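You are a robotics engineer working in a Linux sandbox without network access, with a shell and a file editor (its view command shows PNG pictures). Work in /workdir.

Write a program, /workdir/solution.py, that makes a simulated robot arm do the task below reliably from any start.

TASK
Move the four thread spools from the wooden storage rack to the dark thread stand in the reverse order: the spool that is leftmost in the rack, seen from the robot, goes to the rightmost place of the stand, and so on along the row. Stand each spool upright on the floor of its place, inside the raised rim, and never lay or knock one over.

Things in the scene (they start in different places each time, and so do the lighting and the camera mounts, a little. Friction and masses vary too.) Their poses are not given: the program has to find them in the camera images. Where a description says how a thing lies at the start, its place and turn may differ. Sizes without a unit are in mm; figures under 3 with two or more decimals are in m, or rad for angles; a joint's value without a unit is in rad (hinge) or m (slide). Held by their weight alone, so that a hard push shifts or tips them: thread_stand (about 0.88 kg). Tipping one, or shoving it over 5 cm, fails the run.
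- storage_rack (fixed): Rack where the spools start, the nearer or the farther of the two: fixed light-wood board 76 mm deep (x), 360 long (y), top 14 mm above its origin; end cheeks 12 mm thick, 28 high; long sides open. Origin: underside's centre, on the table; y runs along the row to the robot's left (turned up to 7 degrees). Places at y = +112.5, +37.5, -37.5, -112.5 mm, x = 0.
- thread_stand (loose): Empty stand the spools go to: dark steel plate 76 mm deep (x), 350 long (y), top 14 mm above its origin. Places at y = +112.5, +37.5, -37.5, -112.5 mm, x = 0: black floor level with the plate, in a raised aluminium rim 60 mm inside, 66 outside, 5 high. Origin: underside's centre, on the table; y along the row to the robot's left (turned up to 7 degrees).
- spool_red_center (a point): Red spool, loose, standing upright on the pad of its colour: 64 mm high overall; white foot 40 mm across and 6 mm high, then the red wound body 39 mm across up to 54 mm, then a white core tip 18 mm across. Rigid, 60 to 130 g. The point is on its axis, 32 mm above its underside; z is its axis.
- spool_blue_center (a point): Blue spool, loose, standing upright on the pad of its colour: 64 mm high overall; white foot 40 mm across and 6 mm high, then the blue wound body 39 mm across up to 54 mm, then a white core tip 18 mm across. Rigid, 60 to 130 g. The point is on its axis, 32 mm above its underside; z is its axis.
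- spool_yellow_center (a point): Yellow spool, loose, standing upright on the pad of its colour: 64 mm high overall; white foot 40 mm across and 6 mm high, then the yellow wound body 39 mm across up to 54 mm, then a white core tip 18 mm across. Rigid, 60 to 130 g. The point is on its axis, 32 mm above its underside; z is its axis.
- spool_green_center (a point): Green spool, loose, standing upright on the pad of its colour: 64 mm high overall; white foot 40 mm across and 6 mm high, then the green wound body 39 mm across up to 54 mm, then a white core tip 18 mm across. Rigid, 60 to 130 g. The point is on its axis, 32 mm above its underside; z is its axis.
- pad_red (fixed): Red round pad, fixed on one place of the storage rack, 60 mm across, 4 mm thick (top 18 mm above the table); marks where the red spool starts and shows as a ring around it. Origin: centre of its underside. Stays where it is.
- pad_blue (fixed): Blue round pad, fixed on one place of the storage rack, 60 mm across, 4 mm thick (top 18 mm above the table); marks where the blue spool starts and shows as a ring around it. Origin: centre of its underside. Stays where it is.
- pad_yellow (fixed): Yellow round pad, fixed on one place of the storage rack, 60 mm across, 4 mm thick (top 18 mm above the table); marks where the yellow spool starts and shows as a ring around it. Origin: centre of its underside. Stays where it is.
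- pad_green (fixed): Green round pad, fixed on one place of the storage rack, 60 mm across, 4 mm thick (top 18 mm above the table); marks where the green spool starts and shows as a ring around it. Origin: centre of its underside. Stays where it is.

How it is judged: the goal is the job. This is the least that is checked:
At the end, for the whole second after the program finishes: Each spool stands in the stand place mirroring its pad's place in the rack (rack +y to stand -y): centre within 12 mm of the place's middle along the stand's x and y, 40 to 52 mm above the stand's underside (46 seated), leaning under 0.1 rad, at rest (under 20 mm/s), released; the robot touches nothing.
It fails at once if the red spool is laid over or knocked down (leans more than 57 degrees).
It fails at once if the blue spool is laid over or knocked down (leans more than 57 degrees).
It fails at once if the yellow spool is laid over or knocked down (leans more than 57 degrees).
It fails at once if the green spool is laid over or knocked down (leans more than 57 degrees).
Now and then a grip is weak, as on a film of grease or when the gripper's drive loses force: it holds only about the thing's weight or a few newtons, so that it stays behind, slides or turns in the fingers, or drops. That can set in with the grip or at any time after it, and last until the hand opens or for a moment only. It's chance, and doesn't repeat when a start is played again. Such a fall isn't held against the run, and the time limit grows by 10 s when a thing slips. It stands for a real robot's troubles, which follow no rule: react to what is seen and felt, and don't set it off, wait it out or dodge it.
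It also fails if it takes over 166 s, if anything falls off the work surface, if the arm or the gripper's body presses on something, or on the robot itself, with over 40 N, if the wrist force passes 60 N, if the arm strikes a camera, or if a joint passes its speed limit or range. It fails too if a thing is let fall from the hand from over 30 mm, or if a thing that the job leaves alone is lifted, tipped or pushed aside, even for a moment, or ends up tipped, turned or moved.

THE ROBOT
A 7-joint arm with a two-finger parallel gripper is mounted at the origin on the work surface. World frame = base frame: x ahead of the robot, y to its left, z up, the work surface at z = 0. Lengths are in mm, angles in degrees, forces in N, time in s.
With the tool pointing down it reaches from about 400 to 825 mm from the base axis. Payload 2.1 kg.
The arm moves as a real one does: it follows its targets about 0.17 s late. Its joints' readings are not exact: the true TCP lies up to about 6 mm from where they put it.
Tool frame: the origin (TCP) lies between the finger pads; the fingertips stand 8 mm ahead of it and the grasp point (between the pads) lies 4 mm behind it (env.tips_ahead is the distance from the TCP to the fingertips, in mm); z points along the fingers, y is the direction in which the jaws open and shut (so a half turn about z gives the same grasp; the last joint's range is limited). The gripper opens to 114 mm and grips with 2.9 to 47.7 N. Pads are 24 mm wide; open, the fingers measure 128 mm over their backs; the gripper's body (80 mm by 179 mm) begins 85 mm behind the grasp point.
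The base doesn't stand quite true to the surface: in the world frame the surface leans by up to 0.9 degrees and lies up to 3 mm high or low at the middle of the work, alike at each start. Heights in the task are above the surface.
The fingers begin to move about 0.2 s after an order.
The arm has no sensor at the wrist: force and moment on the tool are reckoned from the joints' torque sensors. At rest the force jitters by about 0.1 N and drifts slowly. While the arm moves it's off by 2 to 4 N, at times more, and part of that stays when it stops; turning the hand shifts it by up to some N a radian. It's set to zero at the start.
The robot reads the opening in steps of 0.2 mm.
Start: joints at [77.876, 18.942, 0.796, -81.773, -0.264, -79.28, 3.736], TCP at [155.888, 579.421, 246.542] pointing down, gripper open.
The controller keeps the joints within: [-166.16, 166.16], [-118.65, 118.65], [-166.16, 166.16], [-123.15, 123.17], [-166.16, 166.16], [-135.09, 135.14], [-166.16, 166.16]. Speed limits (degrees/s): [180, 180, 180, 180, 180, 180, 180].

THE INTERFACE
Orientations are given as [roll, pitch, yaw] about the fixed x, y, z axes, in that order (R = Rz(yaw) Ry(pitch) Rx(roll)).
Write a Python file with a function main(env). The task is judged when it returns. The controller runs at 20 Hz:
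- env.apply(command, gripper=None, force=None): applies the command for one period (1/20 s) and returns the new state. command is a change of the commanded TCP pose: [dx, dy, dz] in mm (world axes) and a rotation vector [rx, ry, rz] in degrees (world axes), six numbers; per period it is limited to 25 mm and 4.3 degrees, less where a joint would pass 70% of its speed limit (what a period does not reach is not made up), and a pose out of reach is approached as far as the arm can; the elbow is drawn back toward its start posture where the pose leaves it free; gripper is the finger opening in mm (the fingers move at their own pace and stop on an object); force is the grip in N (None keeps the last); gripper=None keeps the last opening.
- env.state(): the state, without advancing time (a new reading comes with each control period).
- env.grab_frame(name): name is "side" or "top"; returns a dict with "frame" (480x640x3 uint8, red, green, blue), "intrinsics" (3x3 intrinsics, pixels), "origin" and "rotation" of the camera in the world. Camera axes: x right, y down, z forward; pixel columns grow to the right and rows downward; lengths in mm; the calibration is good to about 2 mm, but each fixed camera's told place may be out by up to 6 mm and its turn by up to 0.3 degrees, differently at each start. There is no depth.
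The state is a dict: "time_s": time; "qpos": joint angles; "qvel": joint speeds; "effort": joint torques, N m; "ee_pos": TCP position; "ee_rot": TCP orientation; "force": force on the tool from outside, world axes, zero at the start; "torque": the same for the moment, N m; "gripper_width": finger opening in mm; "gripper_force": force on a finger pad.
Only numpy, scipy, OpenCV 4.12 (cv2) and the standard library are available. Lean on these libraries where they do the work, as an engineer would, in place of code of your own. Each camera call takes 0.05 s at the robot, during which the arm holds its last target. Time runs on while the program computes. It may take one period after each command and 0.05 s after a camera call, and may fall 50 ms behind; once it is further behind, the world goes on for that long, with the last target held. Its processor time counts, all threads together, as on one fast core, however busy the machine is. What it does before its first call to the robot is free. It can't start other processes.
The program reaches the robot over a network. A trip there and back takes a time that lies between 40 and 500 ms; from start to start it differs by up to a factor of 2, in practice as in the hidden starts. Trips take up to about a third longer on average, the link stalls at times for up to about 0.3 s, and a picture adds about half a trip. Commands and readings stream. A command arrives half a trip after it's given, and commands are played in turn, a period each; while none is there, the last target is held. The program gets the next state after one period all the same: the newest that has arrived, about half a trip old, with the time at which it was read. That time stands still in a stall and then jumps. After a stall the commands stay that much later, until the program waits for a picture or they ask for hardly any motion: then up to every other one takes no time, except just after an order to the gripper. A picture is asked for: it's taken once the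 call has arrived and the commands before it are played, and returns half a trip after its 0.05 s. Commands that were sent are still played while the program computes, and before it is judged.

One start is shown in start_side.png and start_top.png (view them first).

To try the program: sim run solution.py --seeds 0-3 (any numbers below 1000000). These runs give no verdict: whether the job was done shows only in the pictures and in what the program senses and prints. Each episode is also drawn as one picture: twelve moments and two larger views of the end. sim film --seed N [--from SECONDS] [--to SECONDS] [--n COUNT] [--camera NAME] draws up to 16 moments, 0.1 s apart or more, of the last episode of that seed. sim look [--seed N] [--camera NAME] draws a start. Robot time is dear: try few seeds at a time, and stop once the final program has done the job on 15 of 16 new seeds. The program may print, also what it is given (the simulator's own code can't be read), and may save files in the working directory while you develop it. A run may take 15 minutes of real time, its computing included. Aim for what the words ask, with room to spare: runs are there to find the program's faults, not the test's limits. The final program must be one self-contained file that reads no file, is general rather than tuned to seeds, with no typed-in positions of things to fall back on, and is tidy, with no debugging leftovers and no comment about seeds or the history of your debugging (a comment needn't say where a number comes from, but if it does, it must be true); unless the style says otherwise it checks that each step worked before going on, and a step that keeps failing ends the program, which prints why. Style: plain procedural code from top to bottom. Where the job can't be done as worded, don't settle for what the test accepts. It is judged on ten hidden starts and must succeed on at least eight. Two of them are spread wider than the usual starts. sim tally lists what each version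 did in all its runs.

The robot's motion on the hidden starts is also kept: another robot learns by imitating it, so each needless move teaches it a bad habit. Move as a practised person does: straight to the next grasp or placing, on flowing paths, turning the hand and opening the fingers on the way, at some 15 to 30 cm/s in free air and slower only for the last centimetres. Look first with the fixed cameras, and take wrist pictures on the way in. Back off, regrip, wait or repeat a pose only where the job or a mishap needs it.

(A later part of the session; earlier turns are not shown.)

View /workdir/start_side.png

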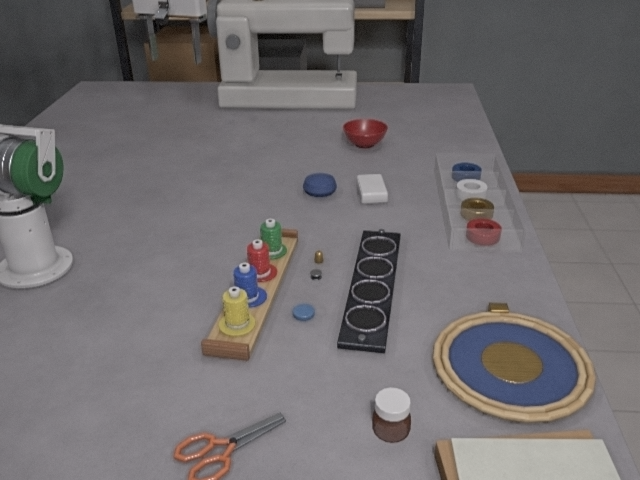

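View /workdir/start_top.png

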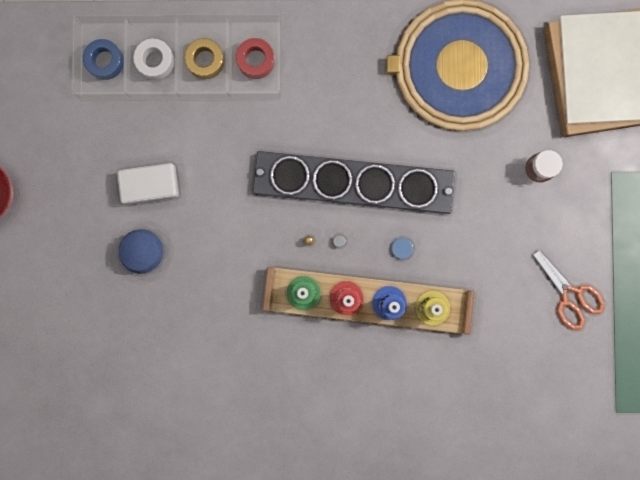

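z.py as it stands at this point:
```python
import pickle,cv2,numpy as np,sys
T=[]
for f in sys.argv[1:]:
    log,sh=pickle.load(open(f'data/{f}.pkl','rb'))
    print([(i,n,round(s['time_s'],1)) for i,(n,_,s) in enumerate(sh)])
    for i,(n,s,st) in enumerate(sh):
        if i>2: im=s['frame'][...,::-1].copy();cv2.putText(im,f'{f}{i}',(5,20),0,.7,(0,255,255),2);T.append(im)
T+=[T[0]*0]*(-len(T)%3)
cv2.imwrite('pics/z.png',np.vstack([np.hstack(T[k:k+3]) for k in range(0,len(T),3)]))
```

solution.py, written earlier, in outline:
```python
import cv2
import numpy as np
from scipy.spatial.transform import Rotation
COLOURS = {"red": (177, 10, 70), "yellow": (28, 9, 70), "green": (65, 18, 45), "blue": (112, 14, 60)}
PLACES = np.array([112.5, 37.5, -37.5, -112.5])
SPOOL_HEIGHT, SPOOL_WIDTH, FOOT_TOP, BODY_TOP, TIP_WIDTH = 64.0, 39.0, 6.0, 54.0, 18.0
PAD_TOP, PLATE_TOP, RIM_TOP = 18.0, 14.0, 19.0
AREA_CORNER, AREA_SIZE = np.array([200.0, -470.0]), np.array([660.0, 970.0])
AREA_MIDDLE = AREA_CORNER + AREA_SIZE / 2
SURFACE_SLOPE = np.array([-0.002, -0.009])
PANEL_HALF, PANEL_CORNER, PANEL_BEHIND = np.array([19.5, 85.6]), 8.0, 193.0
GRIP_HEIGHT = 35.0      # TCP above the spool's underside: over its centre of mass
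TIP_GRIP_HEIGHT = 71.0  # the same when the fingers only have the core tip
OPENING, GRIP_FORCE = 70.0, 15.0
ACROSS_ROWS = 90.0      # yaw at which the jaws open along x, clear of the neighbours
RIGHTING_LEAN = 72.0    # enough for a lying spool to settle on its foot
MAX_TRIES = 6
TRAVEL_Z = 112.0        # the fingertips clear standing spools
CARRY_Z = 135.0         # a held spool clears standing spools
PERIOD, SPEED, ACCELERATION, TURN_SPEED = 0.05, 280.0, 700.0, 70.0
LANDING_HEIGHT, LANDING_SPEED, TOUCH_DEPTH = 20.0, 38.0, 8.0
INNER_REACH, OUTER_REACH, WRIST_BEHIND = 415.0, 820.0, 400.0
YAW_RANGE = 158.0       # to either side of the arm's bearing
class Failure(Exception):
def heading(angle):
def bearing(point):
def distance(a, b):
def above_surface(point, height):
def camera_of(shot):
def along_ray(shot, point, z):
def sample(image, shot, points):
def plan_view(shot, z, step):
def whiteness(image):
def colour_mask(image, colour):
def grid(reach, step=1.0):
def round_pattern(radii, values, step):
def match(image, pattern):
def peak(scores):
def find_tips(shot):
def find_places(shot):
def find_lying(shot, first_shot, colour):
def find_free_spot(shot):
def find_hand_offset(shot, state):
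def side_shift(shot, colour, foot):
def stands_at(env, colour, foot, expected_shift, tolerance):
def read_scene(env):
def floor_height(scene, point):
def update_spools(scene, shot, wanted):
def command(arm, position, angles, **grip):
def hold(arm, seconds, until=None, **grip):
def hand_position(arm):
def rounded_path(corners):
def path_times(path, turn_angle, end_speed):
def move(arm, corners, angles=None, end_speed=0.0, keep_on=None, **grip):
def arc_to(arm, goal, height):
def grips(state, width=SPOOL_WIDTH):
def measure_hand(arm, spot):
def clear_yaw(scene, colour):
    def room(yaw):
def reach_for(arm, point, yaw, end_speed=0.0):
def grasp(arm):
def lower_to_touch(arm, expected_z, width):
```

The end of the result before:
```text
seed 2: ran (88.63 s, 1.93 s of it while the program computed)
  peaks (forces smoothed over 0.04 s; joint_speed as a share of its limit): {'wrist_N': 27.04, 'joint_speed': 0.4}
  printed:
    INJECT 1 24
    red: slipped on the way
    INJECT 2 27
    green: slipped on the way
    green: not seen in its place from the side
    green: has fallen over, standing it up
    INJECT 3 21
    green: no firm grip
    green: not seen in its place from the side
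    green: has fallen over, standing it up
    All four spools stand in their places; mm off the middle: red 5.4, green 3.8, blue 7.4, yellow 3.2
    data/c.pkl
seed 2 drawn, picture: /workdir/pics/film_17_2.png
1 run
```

```bash
cd /workdir; python3 z.py c; python3 -c "
import pickle,numpy as np
np.set_printoptions(precision=0,suppress=True,linewidth=200)
l,s=pickle.load(open(f'data/c.pkl','rb'));p=np.array([155.9,579.4,246.5])
for i,(c,k,s) in enumerate(l):
    p=p+c[:3]
    if (13.8<s['time_s']<16.5 and i%2) or (16.5<s['time_s']<52 and i%12==0) or (s['time_s']>70 and i%8==0):print(round(s['time_s'],2),p,s['ee_pos'],s['ee_rot'],s['force'],round(s['gripper_width'],1),round(s['gripper_force']),k)"
```

View /workdir/pics/z.png

```text
[(0, 'top', 0.3), (1, 'side', 1.0), (2, 'top', 4.7), (3, 'side', 9.0), (4, 'side', 14.2), (5, 'top', 16.2), (6, 'top', 26.1), (7, 'top', 32.3), (8, 'side', 39.1), (9, 'top', 41.3), (10, 'top', 64.6), (11, 'side', 72.7), (12, 'side', 78.1), (13, 'side', 84.7), (14, 'top', 86.9)]
14.26 [696. 171.  84.] [696. 171.  83.] [-180.    0.   90.] [ 1.  0. -1.] 68.3 0 {'gripper': 70.0}
14.37 [696. 171.  87.] [696. 171.  83.] [-180.    0.   90.] [ 1.  0. -1.] 69.8 0 {}
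14.47 [696. 171.  97.] [696. 171.  83.] [-180.    0.   90.] [ 1.  1. -1.] 70.0 0 {}
14.57 [694. 174. 113.] [696. 171.  84.] [-180.   -0.   90.] [ 1.  0. -1.] 70.0 0 {}
14.66 [687. 184. 127.] [696. 171.  84.] [-180.    0.   90.] [ 1.  1. -1.] 70.0 0 {}
14.76 [674. 201. 134.] [696. 171.  88.] [-180.    0.   90.] [ 0.  1. -2.] 70.0 0 {}
14.87 [658. 223. 135.] [695. 171.  99.] [-180.    0.   90.] [ 1. -0. -1.] 70.0 0 {}
14.97 [644. 242. 135.] [693. 174. 113.] [180.   0.  90.] [1. 0. 0.] 70.0 0 {}
15.05 [632. 259. 135.] [689. 182. 124.] [180.   0.  90.] [ 1.  0. -0.] 70.0 0 {}
15.15 [622. 273. 135.] [681. 197. 133.] [179.  -0.  90.] [ 1. -1.  0.] 70.0 0 {}
15.27 [614. 284. 135.] [662. 221. 137.] [180.  -0.  90.] [ 0. -1. -1.] 70.0 0 {}
15.37 [608. 292. 135.] [647. 241. 137.] [-180.   -0.   90.] [ 1. -0. -0.] 70.0 0 {}
15.47 [604. 298. 135.] [634. 260. 137.] [-180.   -0.   90.] [ 0. -0.  2.] 70.0 0 {}
15.57 [602. 300. 135.] [624. 273. 137.] [-180.   -0.   90.] [-0.  0.  1.] 70.0 0 {}
15.67 [602. 301. 135.] [616. 283. 136.] [-180.   -0.   90.] [ 1. -0. -0.] 70.0 0 {}
15.77 [602. 301. 135.] [609. 291. 136.] [-180.   -0.   90.] [1. 1. 0.] 70.0 0 {}
16.93 [636. 284. 128.] [602. 301. 135.] [-180.   -0.   90.] [ 0. -1. -0.] 70.0 0 {}
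17.54 [703. 250. 113.] [648. 278. 125.] [180.  -0.  87.] [-1.  1. -0.] 70.0 0 {}
18.14 [705. 250.  65.] [704. 250. 112.] [180.  -0.  82.] [-0.  0.  1.] 70.0 0 {}
18.74 [705. 250.  41.] [704. 250.  62.] [-180.    0.   82.] [0. 1. 0.] 70.0 0 {}
19.33 [705. 250.  37.] [705. 249.  40.] [-180.    0.   82.] [ 1. -0.  0.] 70.0 0 {}
19.94 [705. 250.  32.] [705. 250.  35.] [-180.   -0.   82.] [ 1.  1. -0.] 70.0 0 {}
20.54 [705. 250.  28.] [705. 250.  31.] [-180.   -0.   82.] [ 1. -1. -1.] 70.0 0 {}
21.13 [705. 250.  32.] [704. 249.  28.] [-180.    0.   82.] [ 0.  0. -0.] 70.0 0 {'gripper': 0, 'force': 15.0}
21.73 [705. 250.  46.] [704. 249.  31.] [-180.    0.   82.] [-0. -0. -1.] 39.8 14 {}
22.34 [705. 250. 131.] [705. 249.  78.] [180.   0.  82.] [ 1. -1. -1.] 39.8 14 {}
22.94 [674. 206. 135.] [705. 249. 135.] [180.  -0.  82.] [ 1. -0. -1.] 39.8 14 {}
23.53 [649. 170. 135.] [661. 187. 138.] [180.  -0.  76.] [ 2.  0. -0.] 7.1 0 {'gripper': 70.0}
24.13 [649. 170. 135.] [649. 169. 135.] [180.   0.  73.] [1. 0. 1.] 44.1 0 {'gripper': 70.0}
24.74 [611. 258. 135.] [646. 174. 135.] [180.   0.  72.] [ 0. -2.  0.] 70.0 0 {}
25.33 [571. 353. 135.] [595. 297. 135.] [180.  -0.  85.] [ 0. -0. -0.] 70.0 0 {}
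26.54 [586. 348. 132.] [569. 358. 135.] [-180.    0.   90.] [-0. -2. -1.] 70.0 0 {}
27.14 [683. 286.  81.] [623. 326. 125.] [-180.   -0.   90.] [-0.  0. -1.] 70.0 0 {}
27.74 [685. 285.  47.] [685. 290.  61.] [180.  -0.  90.] [0. 1. 0.] 70.0 0 {'gripper': 0, 'force': 15.0}
28.34 [685. 285.  47.] [685. 284.  47.] [-180.    0.   90.] [0. 0. 0.] 36.5 0 {'gripper': 0, 'force': 15.0}
28.93 [685. 285.  47.] [685. 285.  47.] [180.  -0.  90.] [ 2. -1.  1.] 16.3 15 {'gripper': 0, 'force': 15.0}
29.53 [685. 285.  47.] [685. 286.  46.] [180.  -0.  90.] [ 1. -1.  1.] 16.3 15 {'gripper': 70.0}
30.14 [685. 285.  47.] [684. 286.  46.] [-180.    0.   90.] [ 1. -1.  0.] 47.5 0 {'gripper': 70.0}
30.74 [666. 300. 130.] [683. 285.  55.] [-180.    0.   90.] [ 1.  0. -2.] 70.0 0 {}
31.33 [565. 377. 135.] [633. 326. 136.] [-180.   -0.   90.] [ 2. -2. -0.] 70.0 0 {}
32.48 [551. 387. 135.] [549. 389. 135.] [-180.    0.   90.] [ 0. -0. -0.] 70.0 0 {}
33.15 [658. 309. 114.] [571. 374. 132.] [180.  -0.  90.] [-1. -0.  0.] 70.0 0 {}
33.75 [684. 290.  36.] [681. 288.  87.] [180.   0.  89.] [ 0. -1.  0.] 70.0 0 {}
34.34 [684. 290.  33.] [683. 290.  34.] [-180.   -0.   90.] [0. 0. 0.] 70.0 0 {'gripper': 0, 'force': 15.0}
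34.95 [684. 290.  64.] [685. 290.  33.] [180.  -0.  90.] [-0.  0. -0.] 37.1 15 {}
35.54 [693. 205. 133.] [684. 287. 102.] [-180.    0.   90.] [ 1.  1. -2.] 36.9 15 {}
36.15 [696. 171.  68.] [697. 173. 115.] [180.   0.  90.] [-1.  1. -0.] 36.9 15 {}
36.75 [696. 171.  48.] [696. 172.  61.] [180.  -0.  90.] [ 1.  0. -0.] 36.9 15 {}
37.35 [696. 171.  43.] [696. 171.  46.] [180.   0.  90.] [0. 1. 1.] 37.1 15 {}
37.94 [696. 171.  39.] [697. 171.  43.] [180.  -0.  90.] [ 1. -0.  3.] 37.3 15 {}
38.55 [696. 171.  36.] [697. 171.  39.] [180.  -0.  89.] [ 0. -1.  3.] 37.3 15 {}
39.6 [696. 171.  90.] [695. 171.  35.] [-180.    0.   90.] [0. 0. 0.] 70.0 0 {}
40.19 [633. 259. 135.] [688. 181. 121.] [180.   0.  90.] [ 1. -2. -0.] 70.0 0 {}
40.8 [602. 301. 135.] [616. 282. 136.] [-180.   -0.   90.] [ 1.  1. -0.] 70.0 0 {}
42.31 [654. 249. 123.] [602. 300. 135.] [-180.    0.   90.] [-1. -0.  1.] 70.0 0 {}
42.91 [696. 207. 112.] [676. 226. 117.] [180.   0.  83.] [-1.  0.  1.] 70.0 0 {}
43.5 [696. 207.  60.] [698. 209. 102.] [180.  -0.  82.] [-0. -1.  2.] 70.0 0 {}
44.11 [696. 207.  40.] [696. 207.  54.] [-180.    0.   82.] [ 1. -0. -0.] 70.0 0 {}
44.7 [696. 207.  37.] [696. 207.  39.] [-180.   -0.   82.] [1. 0. 0.] 70.0 0 {}
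45.3 [696. 207.  31.] [696. 207.  35.] [-180.   -0.   82.] [-0.  0.  1.] 70.0 0 {}
45.91 [696. 207.  32.] [696. 207.  31.] [-180.   -0.   82.] [ 0. -1.  0.] 70.0 0 {}
46.51 [696. 207.  32.] [694. 207.  29.] [-180.    0.   82.] [1. 0. 0.] 62.6 0 {'gripper': 0, 'force': 15.0}
47.08 [696. 207.  84.] [695. 207.  32.] [-180.    0.   82.] [ 1. -1. -2.] 39.2 15 {}
47.71 [695. 207. 135.] [697. 207. 112.] [180.  -0.  82.] [ 0. -1. -1.] 39.2 15 {}
48.3 [647. 142. 135.] [685. 197. 136.] [180.  -0.  82.] [ 0.  2. -1.] 39.2 15 {}
48.91 [594.  69. 135.] [631. 120. 137.] [-180.   -0.   69.] [ 0.  1. -0.] 39.2 15 {}
49.51 [540.  -4. 135.] [578.  47. 137.] [-180.   -0.   42.] [-0.  0. -1.] 39.2 15 {}
50.11 [486. -77. 135.] [524. -26. 137.] [-180.   -0.    5.] [-1. -1. -1.] 39.2 15 {}
50.71 [ 432. -150.  135.] [470. -99. 137.] [-180.   -0.  -36.] [-3. -1. -2.] 39.2 15 {}
51.31 [ 378. -223.  135.] [ 417. -172.  137.] [-180.    0.  -77.] [-5.  1. -1.] 39.2 15 {}
51.9 [ 325. -296.  135.] [ 364. -244.  138.] [-180.    0. -111.] [-3.  3. -0.] 39.2 15 {}
70.31 [653. 116. 135.] [573.  11. 136.] [-180.    0.   89.] [-0.  0. -0.] 38.8 15 {}
70.71 [696. 170. 102.] [642.  97. 136.] [-180.    0.   89.] [-0. -1. -0.] 38.8 15 {}
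71.09 [696. 171.  66.] [690. 168. 112.] [180.  -0.  90.] [ 1.  2. -1.] 38.8 15 {}
71.51 [696. 171.  50.] [697. 166.  70.] [-180.    0.   89.] [ 1.  0. -0.] 38.8 15 {}
71.9 [696. 171.  46.] [695. 175.  53.] [-180.   -0.   90.] [-0. -1.  1.] 38.8 15 {}
72.77 [696. 171.  46.] [696. 170.  45.] [-180.    0.   90.] [0. 1. 2.] 54.5 0 {'gripper': 70.0}
73.17 [689. 169.  94.] [695. 171.  45.] [-180.    0.   90.] [1. 0. 1.] 70.0 0 {}
73.58 [602. 145. 111.] [690. 169.  92.] [180.  -0.  90.] [ 0.  1. -0.] 70.0 0 {}
73.97 [564. 134.  67.] [609. 147. 114.] [180.  -0.  90.] [-0.  1.  1.] 70.0 0 {}
74.36 [564. 134.  52.] [568. 135.  77.] [180.  -0.  90.] [0. 1. 1.] 70.0 0 {'gripper': 0, 'force': 15.0}
74.76 [564. 134.  52.] [564. 134.  53.] [180.  -0.  90.] [0. 1. 0.] 69.0 0 {'gripper': 0, 'force': 15.0}
75.17 [564. 134.  60.] [564. 134.  52.] [180.  -0.  90.] [0. 0. 2.] 38.8 15 {}
75.58 [576. 122. 126.] [562. 133.  57.] [-180.    0.   90.] [-1.  1. -2.] 38.8 7 {}
75.97 [648.  52. 135.] [574. 126. 121.] [-180.   -0.   90.] [-2. -1. -2.] 38.8 15 {}
76.37 [680.  22.  89.] [642.  61. 136.] [-180.   -0.   90.] [ 0. -0. -1.] 38.8 15 {}
76.77 [680.  22.  63.] [680.  24.  94.] [180.  -0.  90.] [ 0. -1.  0.] 38.8 15 {}
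77.17 [680.  22.  50.] [679.  22.  65.] [-180.   -0.   90.] [ 1. -1. -1.] 38.8 15 {}
77.58 [680.  22.  47.] [680.  22.  54.] [-180.    0.   90.] [-3.  1. 13.] 38.8 15 {}
78.39 [680.  22.  61.] [680.  21.  47.] [-180.    0.   90.] [ 2. -1. -0.] 69.6 0 {}
78.8 [640. -10. 112.] [676.  22.  58.] [-179.    0.   90.] [ 0.  1. -1.] 70.0 0 {}
79.2 [559. -74. 107.] [646.  -4. 112.] [180.  -0.  90.] [2. 1. 0.] 70.0 0 {}
79.6 [540. -89.  61.] [565. -71. 109.] [180.   0.  90.] [0. 1. 0.] 70.0 0 {}
79.99 [540. -89.  54.] [542. -88.  67.] [180.  -0.  90.] [1. 0. 1.] 70.0 0 {'gripper': 0, 'force': 15.0}
80.4 [540. -89.  54.] [540. -89.  55.] [180.  -0.  90.] [ 1. -0.  0.] 56.5 0 {'gripper': 0, 'force': 15.0}
80.8 [540. -89.  75.] [540. -90.  54.] [180.   0.  90.] [1. 0. 0.] 38.8 15 {}
81.19 [559. -51. 135.] [536. -89.  71.] [-179.   -0.   90.] [ 0.  0. -3.] 38.8 15 {}
81.6 [607.  48. 135.] [556. -56. 131.] [-180.    0.   89.] [-1. -1. -0.] 38.8 15 {}
81.98 [656. 147. 135.] [602.  37. 136.] [-180.    0.   90.] [-1. -1. -1.] 38.8 15 {}
82.4 [698. 234. 124.] [653. 140. 137.] [-180.    0.   90.] [-0. -1. -1.] 38.8 15 {}
82.8 [704. 246.  72.] [697. 231. 125.] [180.  -0.  90.] [ 1.  1. -0.] 38.8 15 {}
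83.2 [704. 246.  55.] [705. 246.  76.] [180.  -0.  90.] [ 0.  1. -0.] 38.8 15 {}
83.59 [704. 246.  45.] [704. 245.  57.] [-180.    0.   90.] [-1.  1. -1.] 38.8 15 {}
84.0 [704. 246.  43.] [704. 246.  47.] [180.  -0.  90.] [-1. -1.  4.] 38.8 15 {}
84.83 [704. 246.  47.] [704. 245.  42.] [-180.    0.   90.] [ 1.  1. -1.] 67.7 0 {}
85.23 [700. 249. 114.] [702. 245.  43.] [-180.    0.   90.] [ 1.  1. -1.] 70.0 0 {}
85.63 [633. 305. 135.] [700. 248. 110.] [180.   0.  90.] [1. 1. 0.] 70.0 0 {}
86.03 [582. 347. 135.] [633. 306. 137.] [-180.   -0.   90.] [ 0. -0.  0.] 70.0 0 {}
86.43 [571. 356. 135.] [583. 346. 136.] [-180.   -0.   90.] [ 1. -1. -1.] 70.0 0 {}
```

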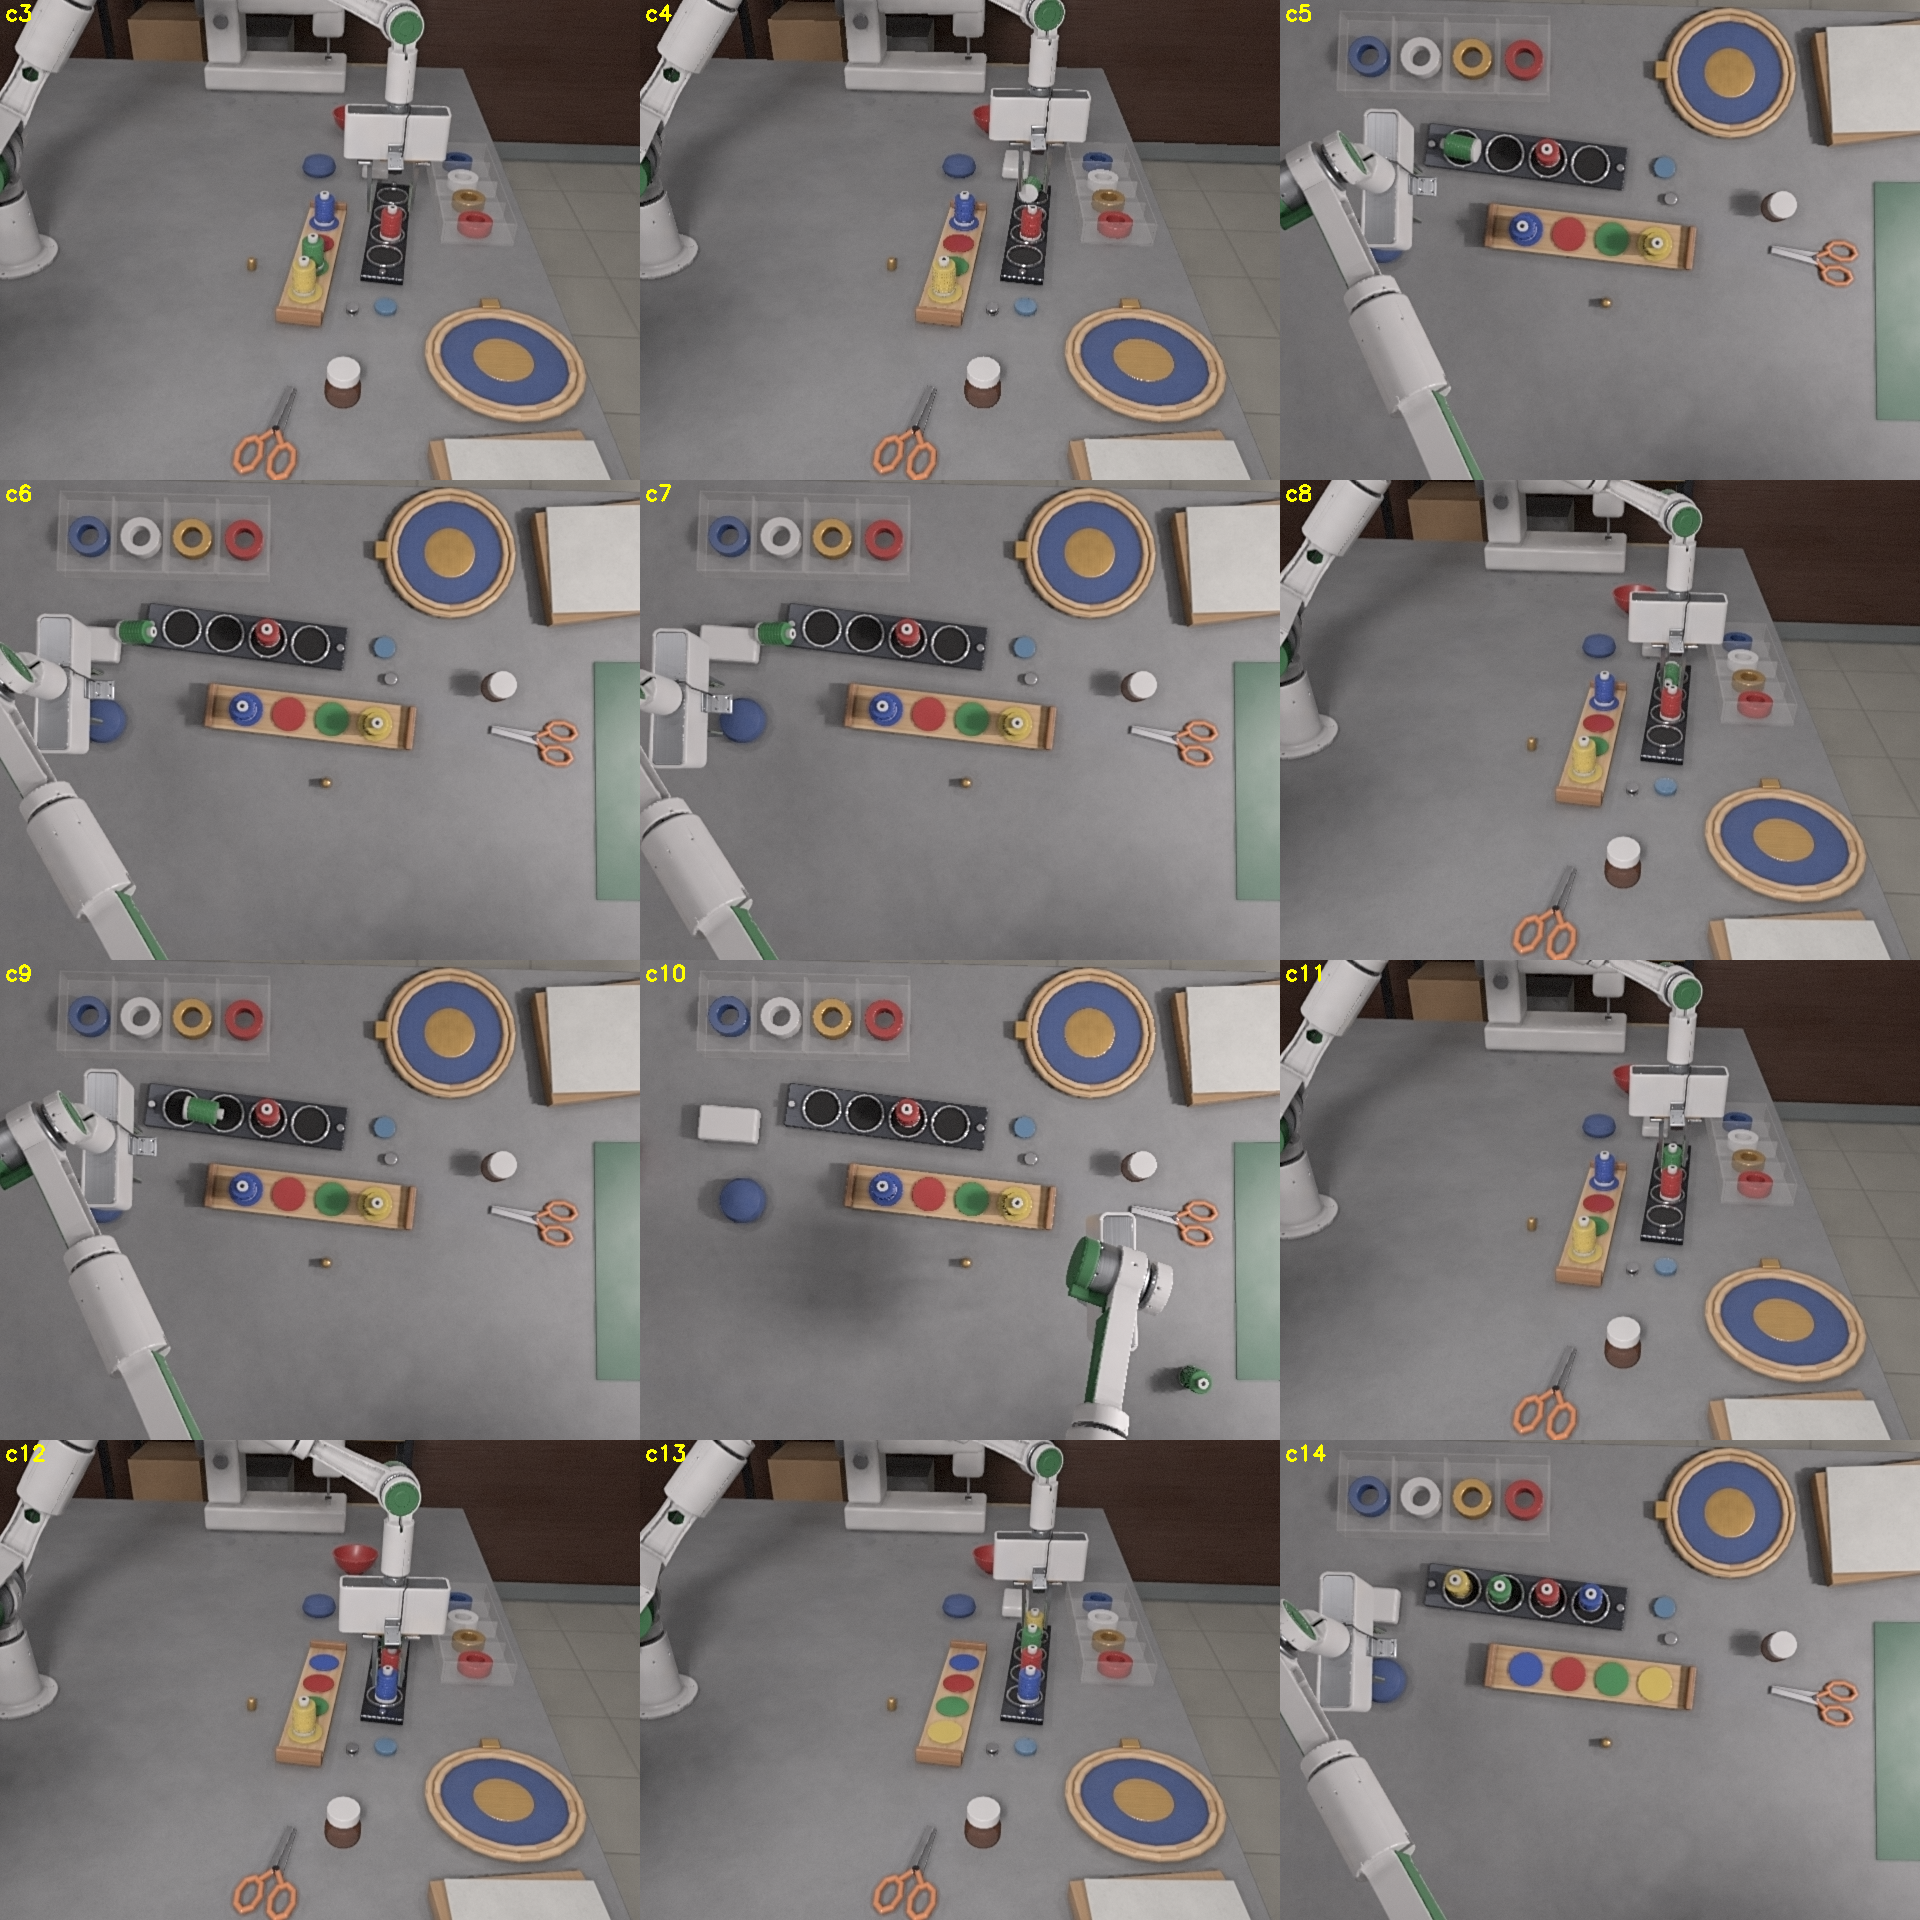

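```bash
cd /workdir; cat > an5.py <<'E'
import pickle,glob,numpy as np,cv2
import solution as S
np.set_printoptions(precision=2,suppress=True,linewidth=220)
pk=S.peak;M=[];V=[]
def spy(sc):
    p,b=pk(sc);i,j=p.round().astype(int);a=sc.copy();a[max(i-3,0):i+4,max(j-3,0):j+4]=0
    print('best',round(b,2),'second',round(float(a.max()),2),np.array(np.unravel_index(a.argmax(),a.shape))-[i,j]);M.append(cv2.resize((sc*255).astype(np.uint8),(300,300),interpolation=0));return p,b
S.peak=spy
for f in sorted(glob.glob('data/run_*'))+['data/a.pkl','data/b.pkl']:
    log,sh=pickle.load(open(f,'rb'));s=sh[2][2];print(s['ee_pos'],S.find_hand_offset(sh[2][1],s))
    x,y=np.meshgrid(np.arange(120,-120,-.4),np.arange(60,-60,-.4),indexing='ij')
    V.append(S.sample(sh[2][1]['frame'],sh[2][1],s['ee_pos']+np.stack([x,y,0*x+193],-1))[...,::-1])
cv2.imwrite('pics/z.png',np.vstack([np.hstack(V),cv2.cvtColor(np.hstack(M),cv2.COLOR_GRAY2BGR)]))
E
python3 an5.py
```

View /workdir/pics/z.png

```text
best 0.58 second 0.34 [ 0 -4]
[636.48 -41.82 116.05] [-4.25  3.71  0.  ]
best 0.5 second 0.45 [4 0]
[634.06 124.49 116.47] [-5.78 11.33  0.  ]
best 0.9 second 0.47 [4 0]
[569.15  64.54 116.26] [5.72 4.64 0.  ]
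best 0.58 second 0.43 [-1 -7]
[650.63 -41.76 116.28] [1.63 1.69 0.  ]
best 0.5 second 0.45 [4 0]
[634.05 124.5  116.46] [-5.7  11.33  0.  ]
best 0.82 second 0.48 [4 0]
[610.21  67.2  116.29] [-1.39  4.13  0.  ]
```

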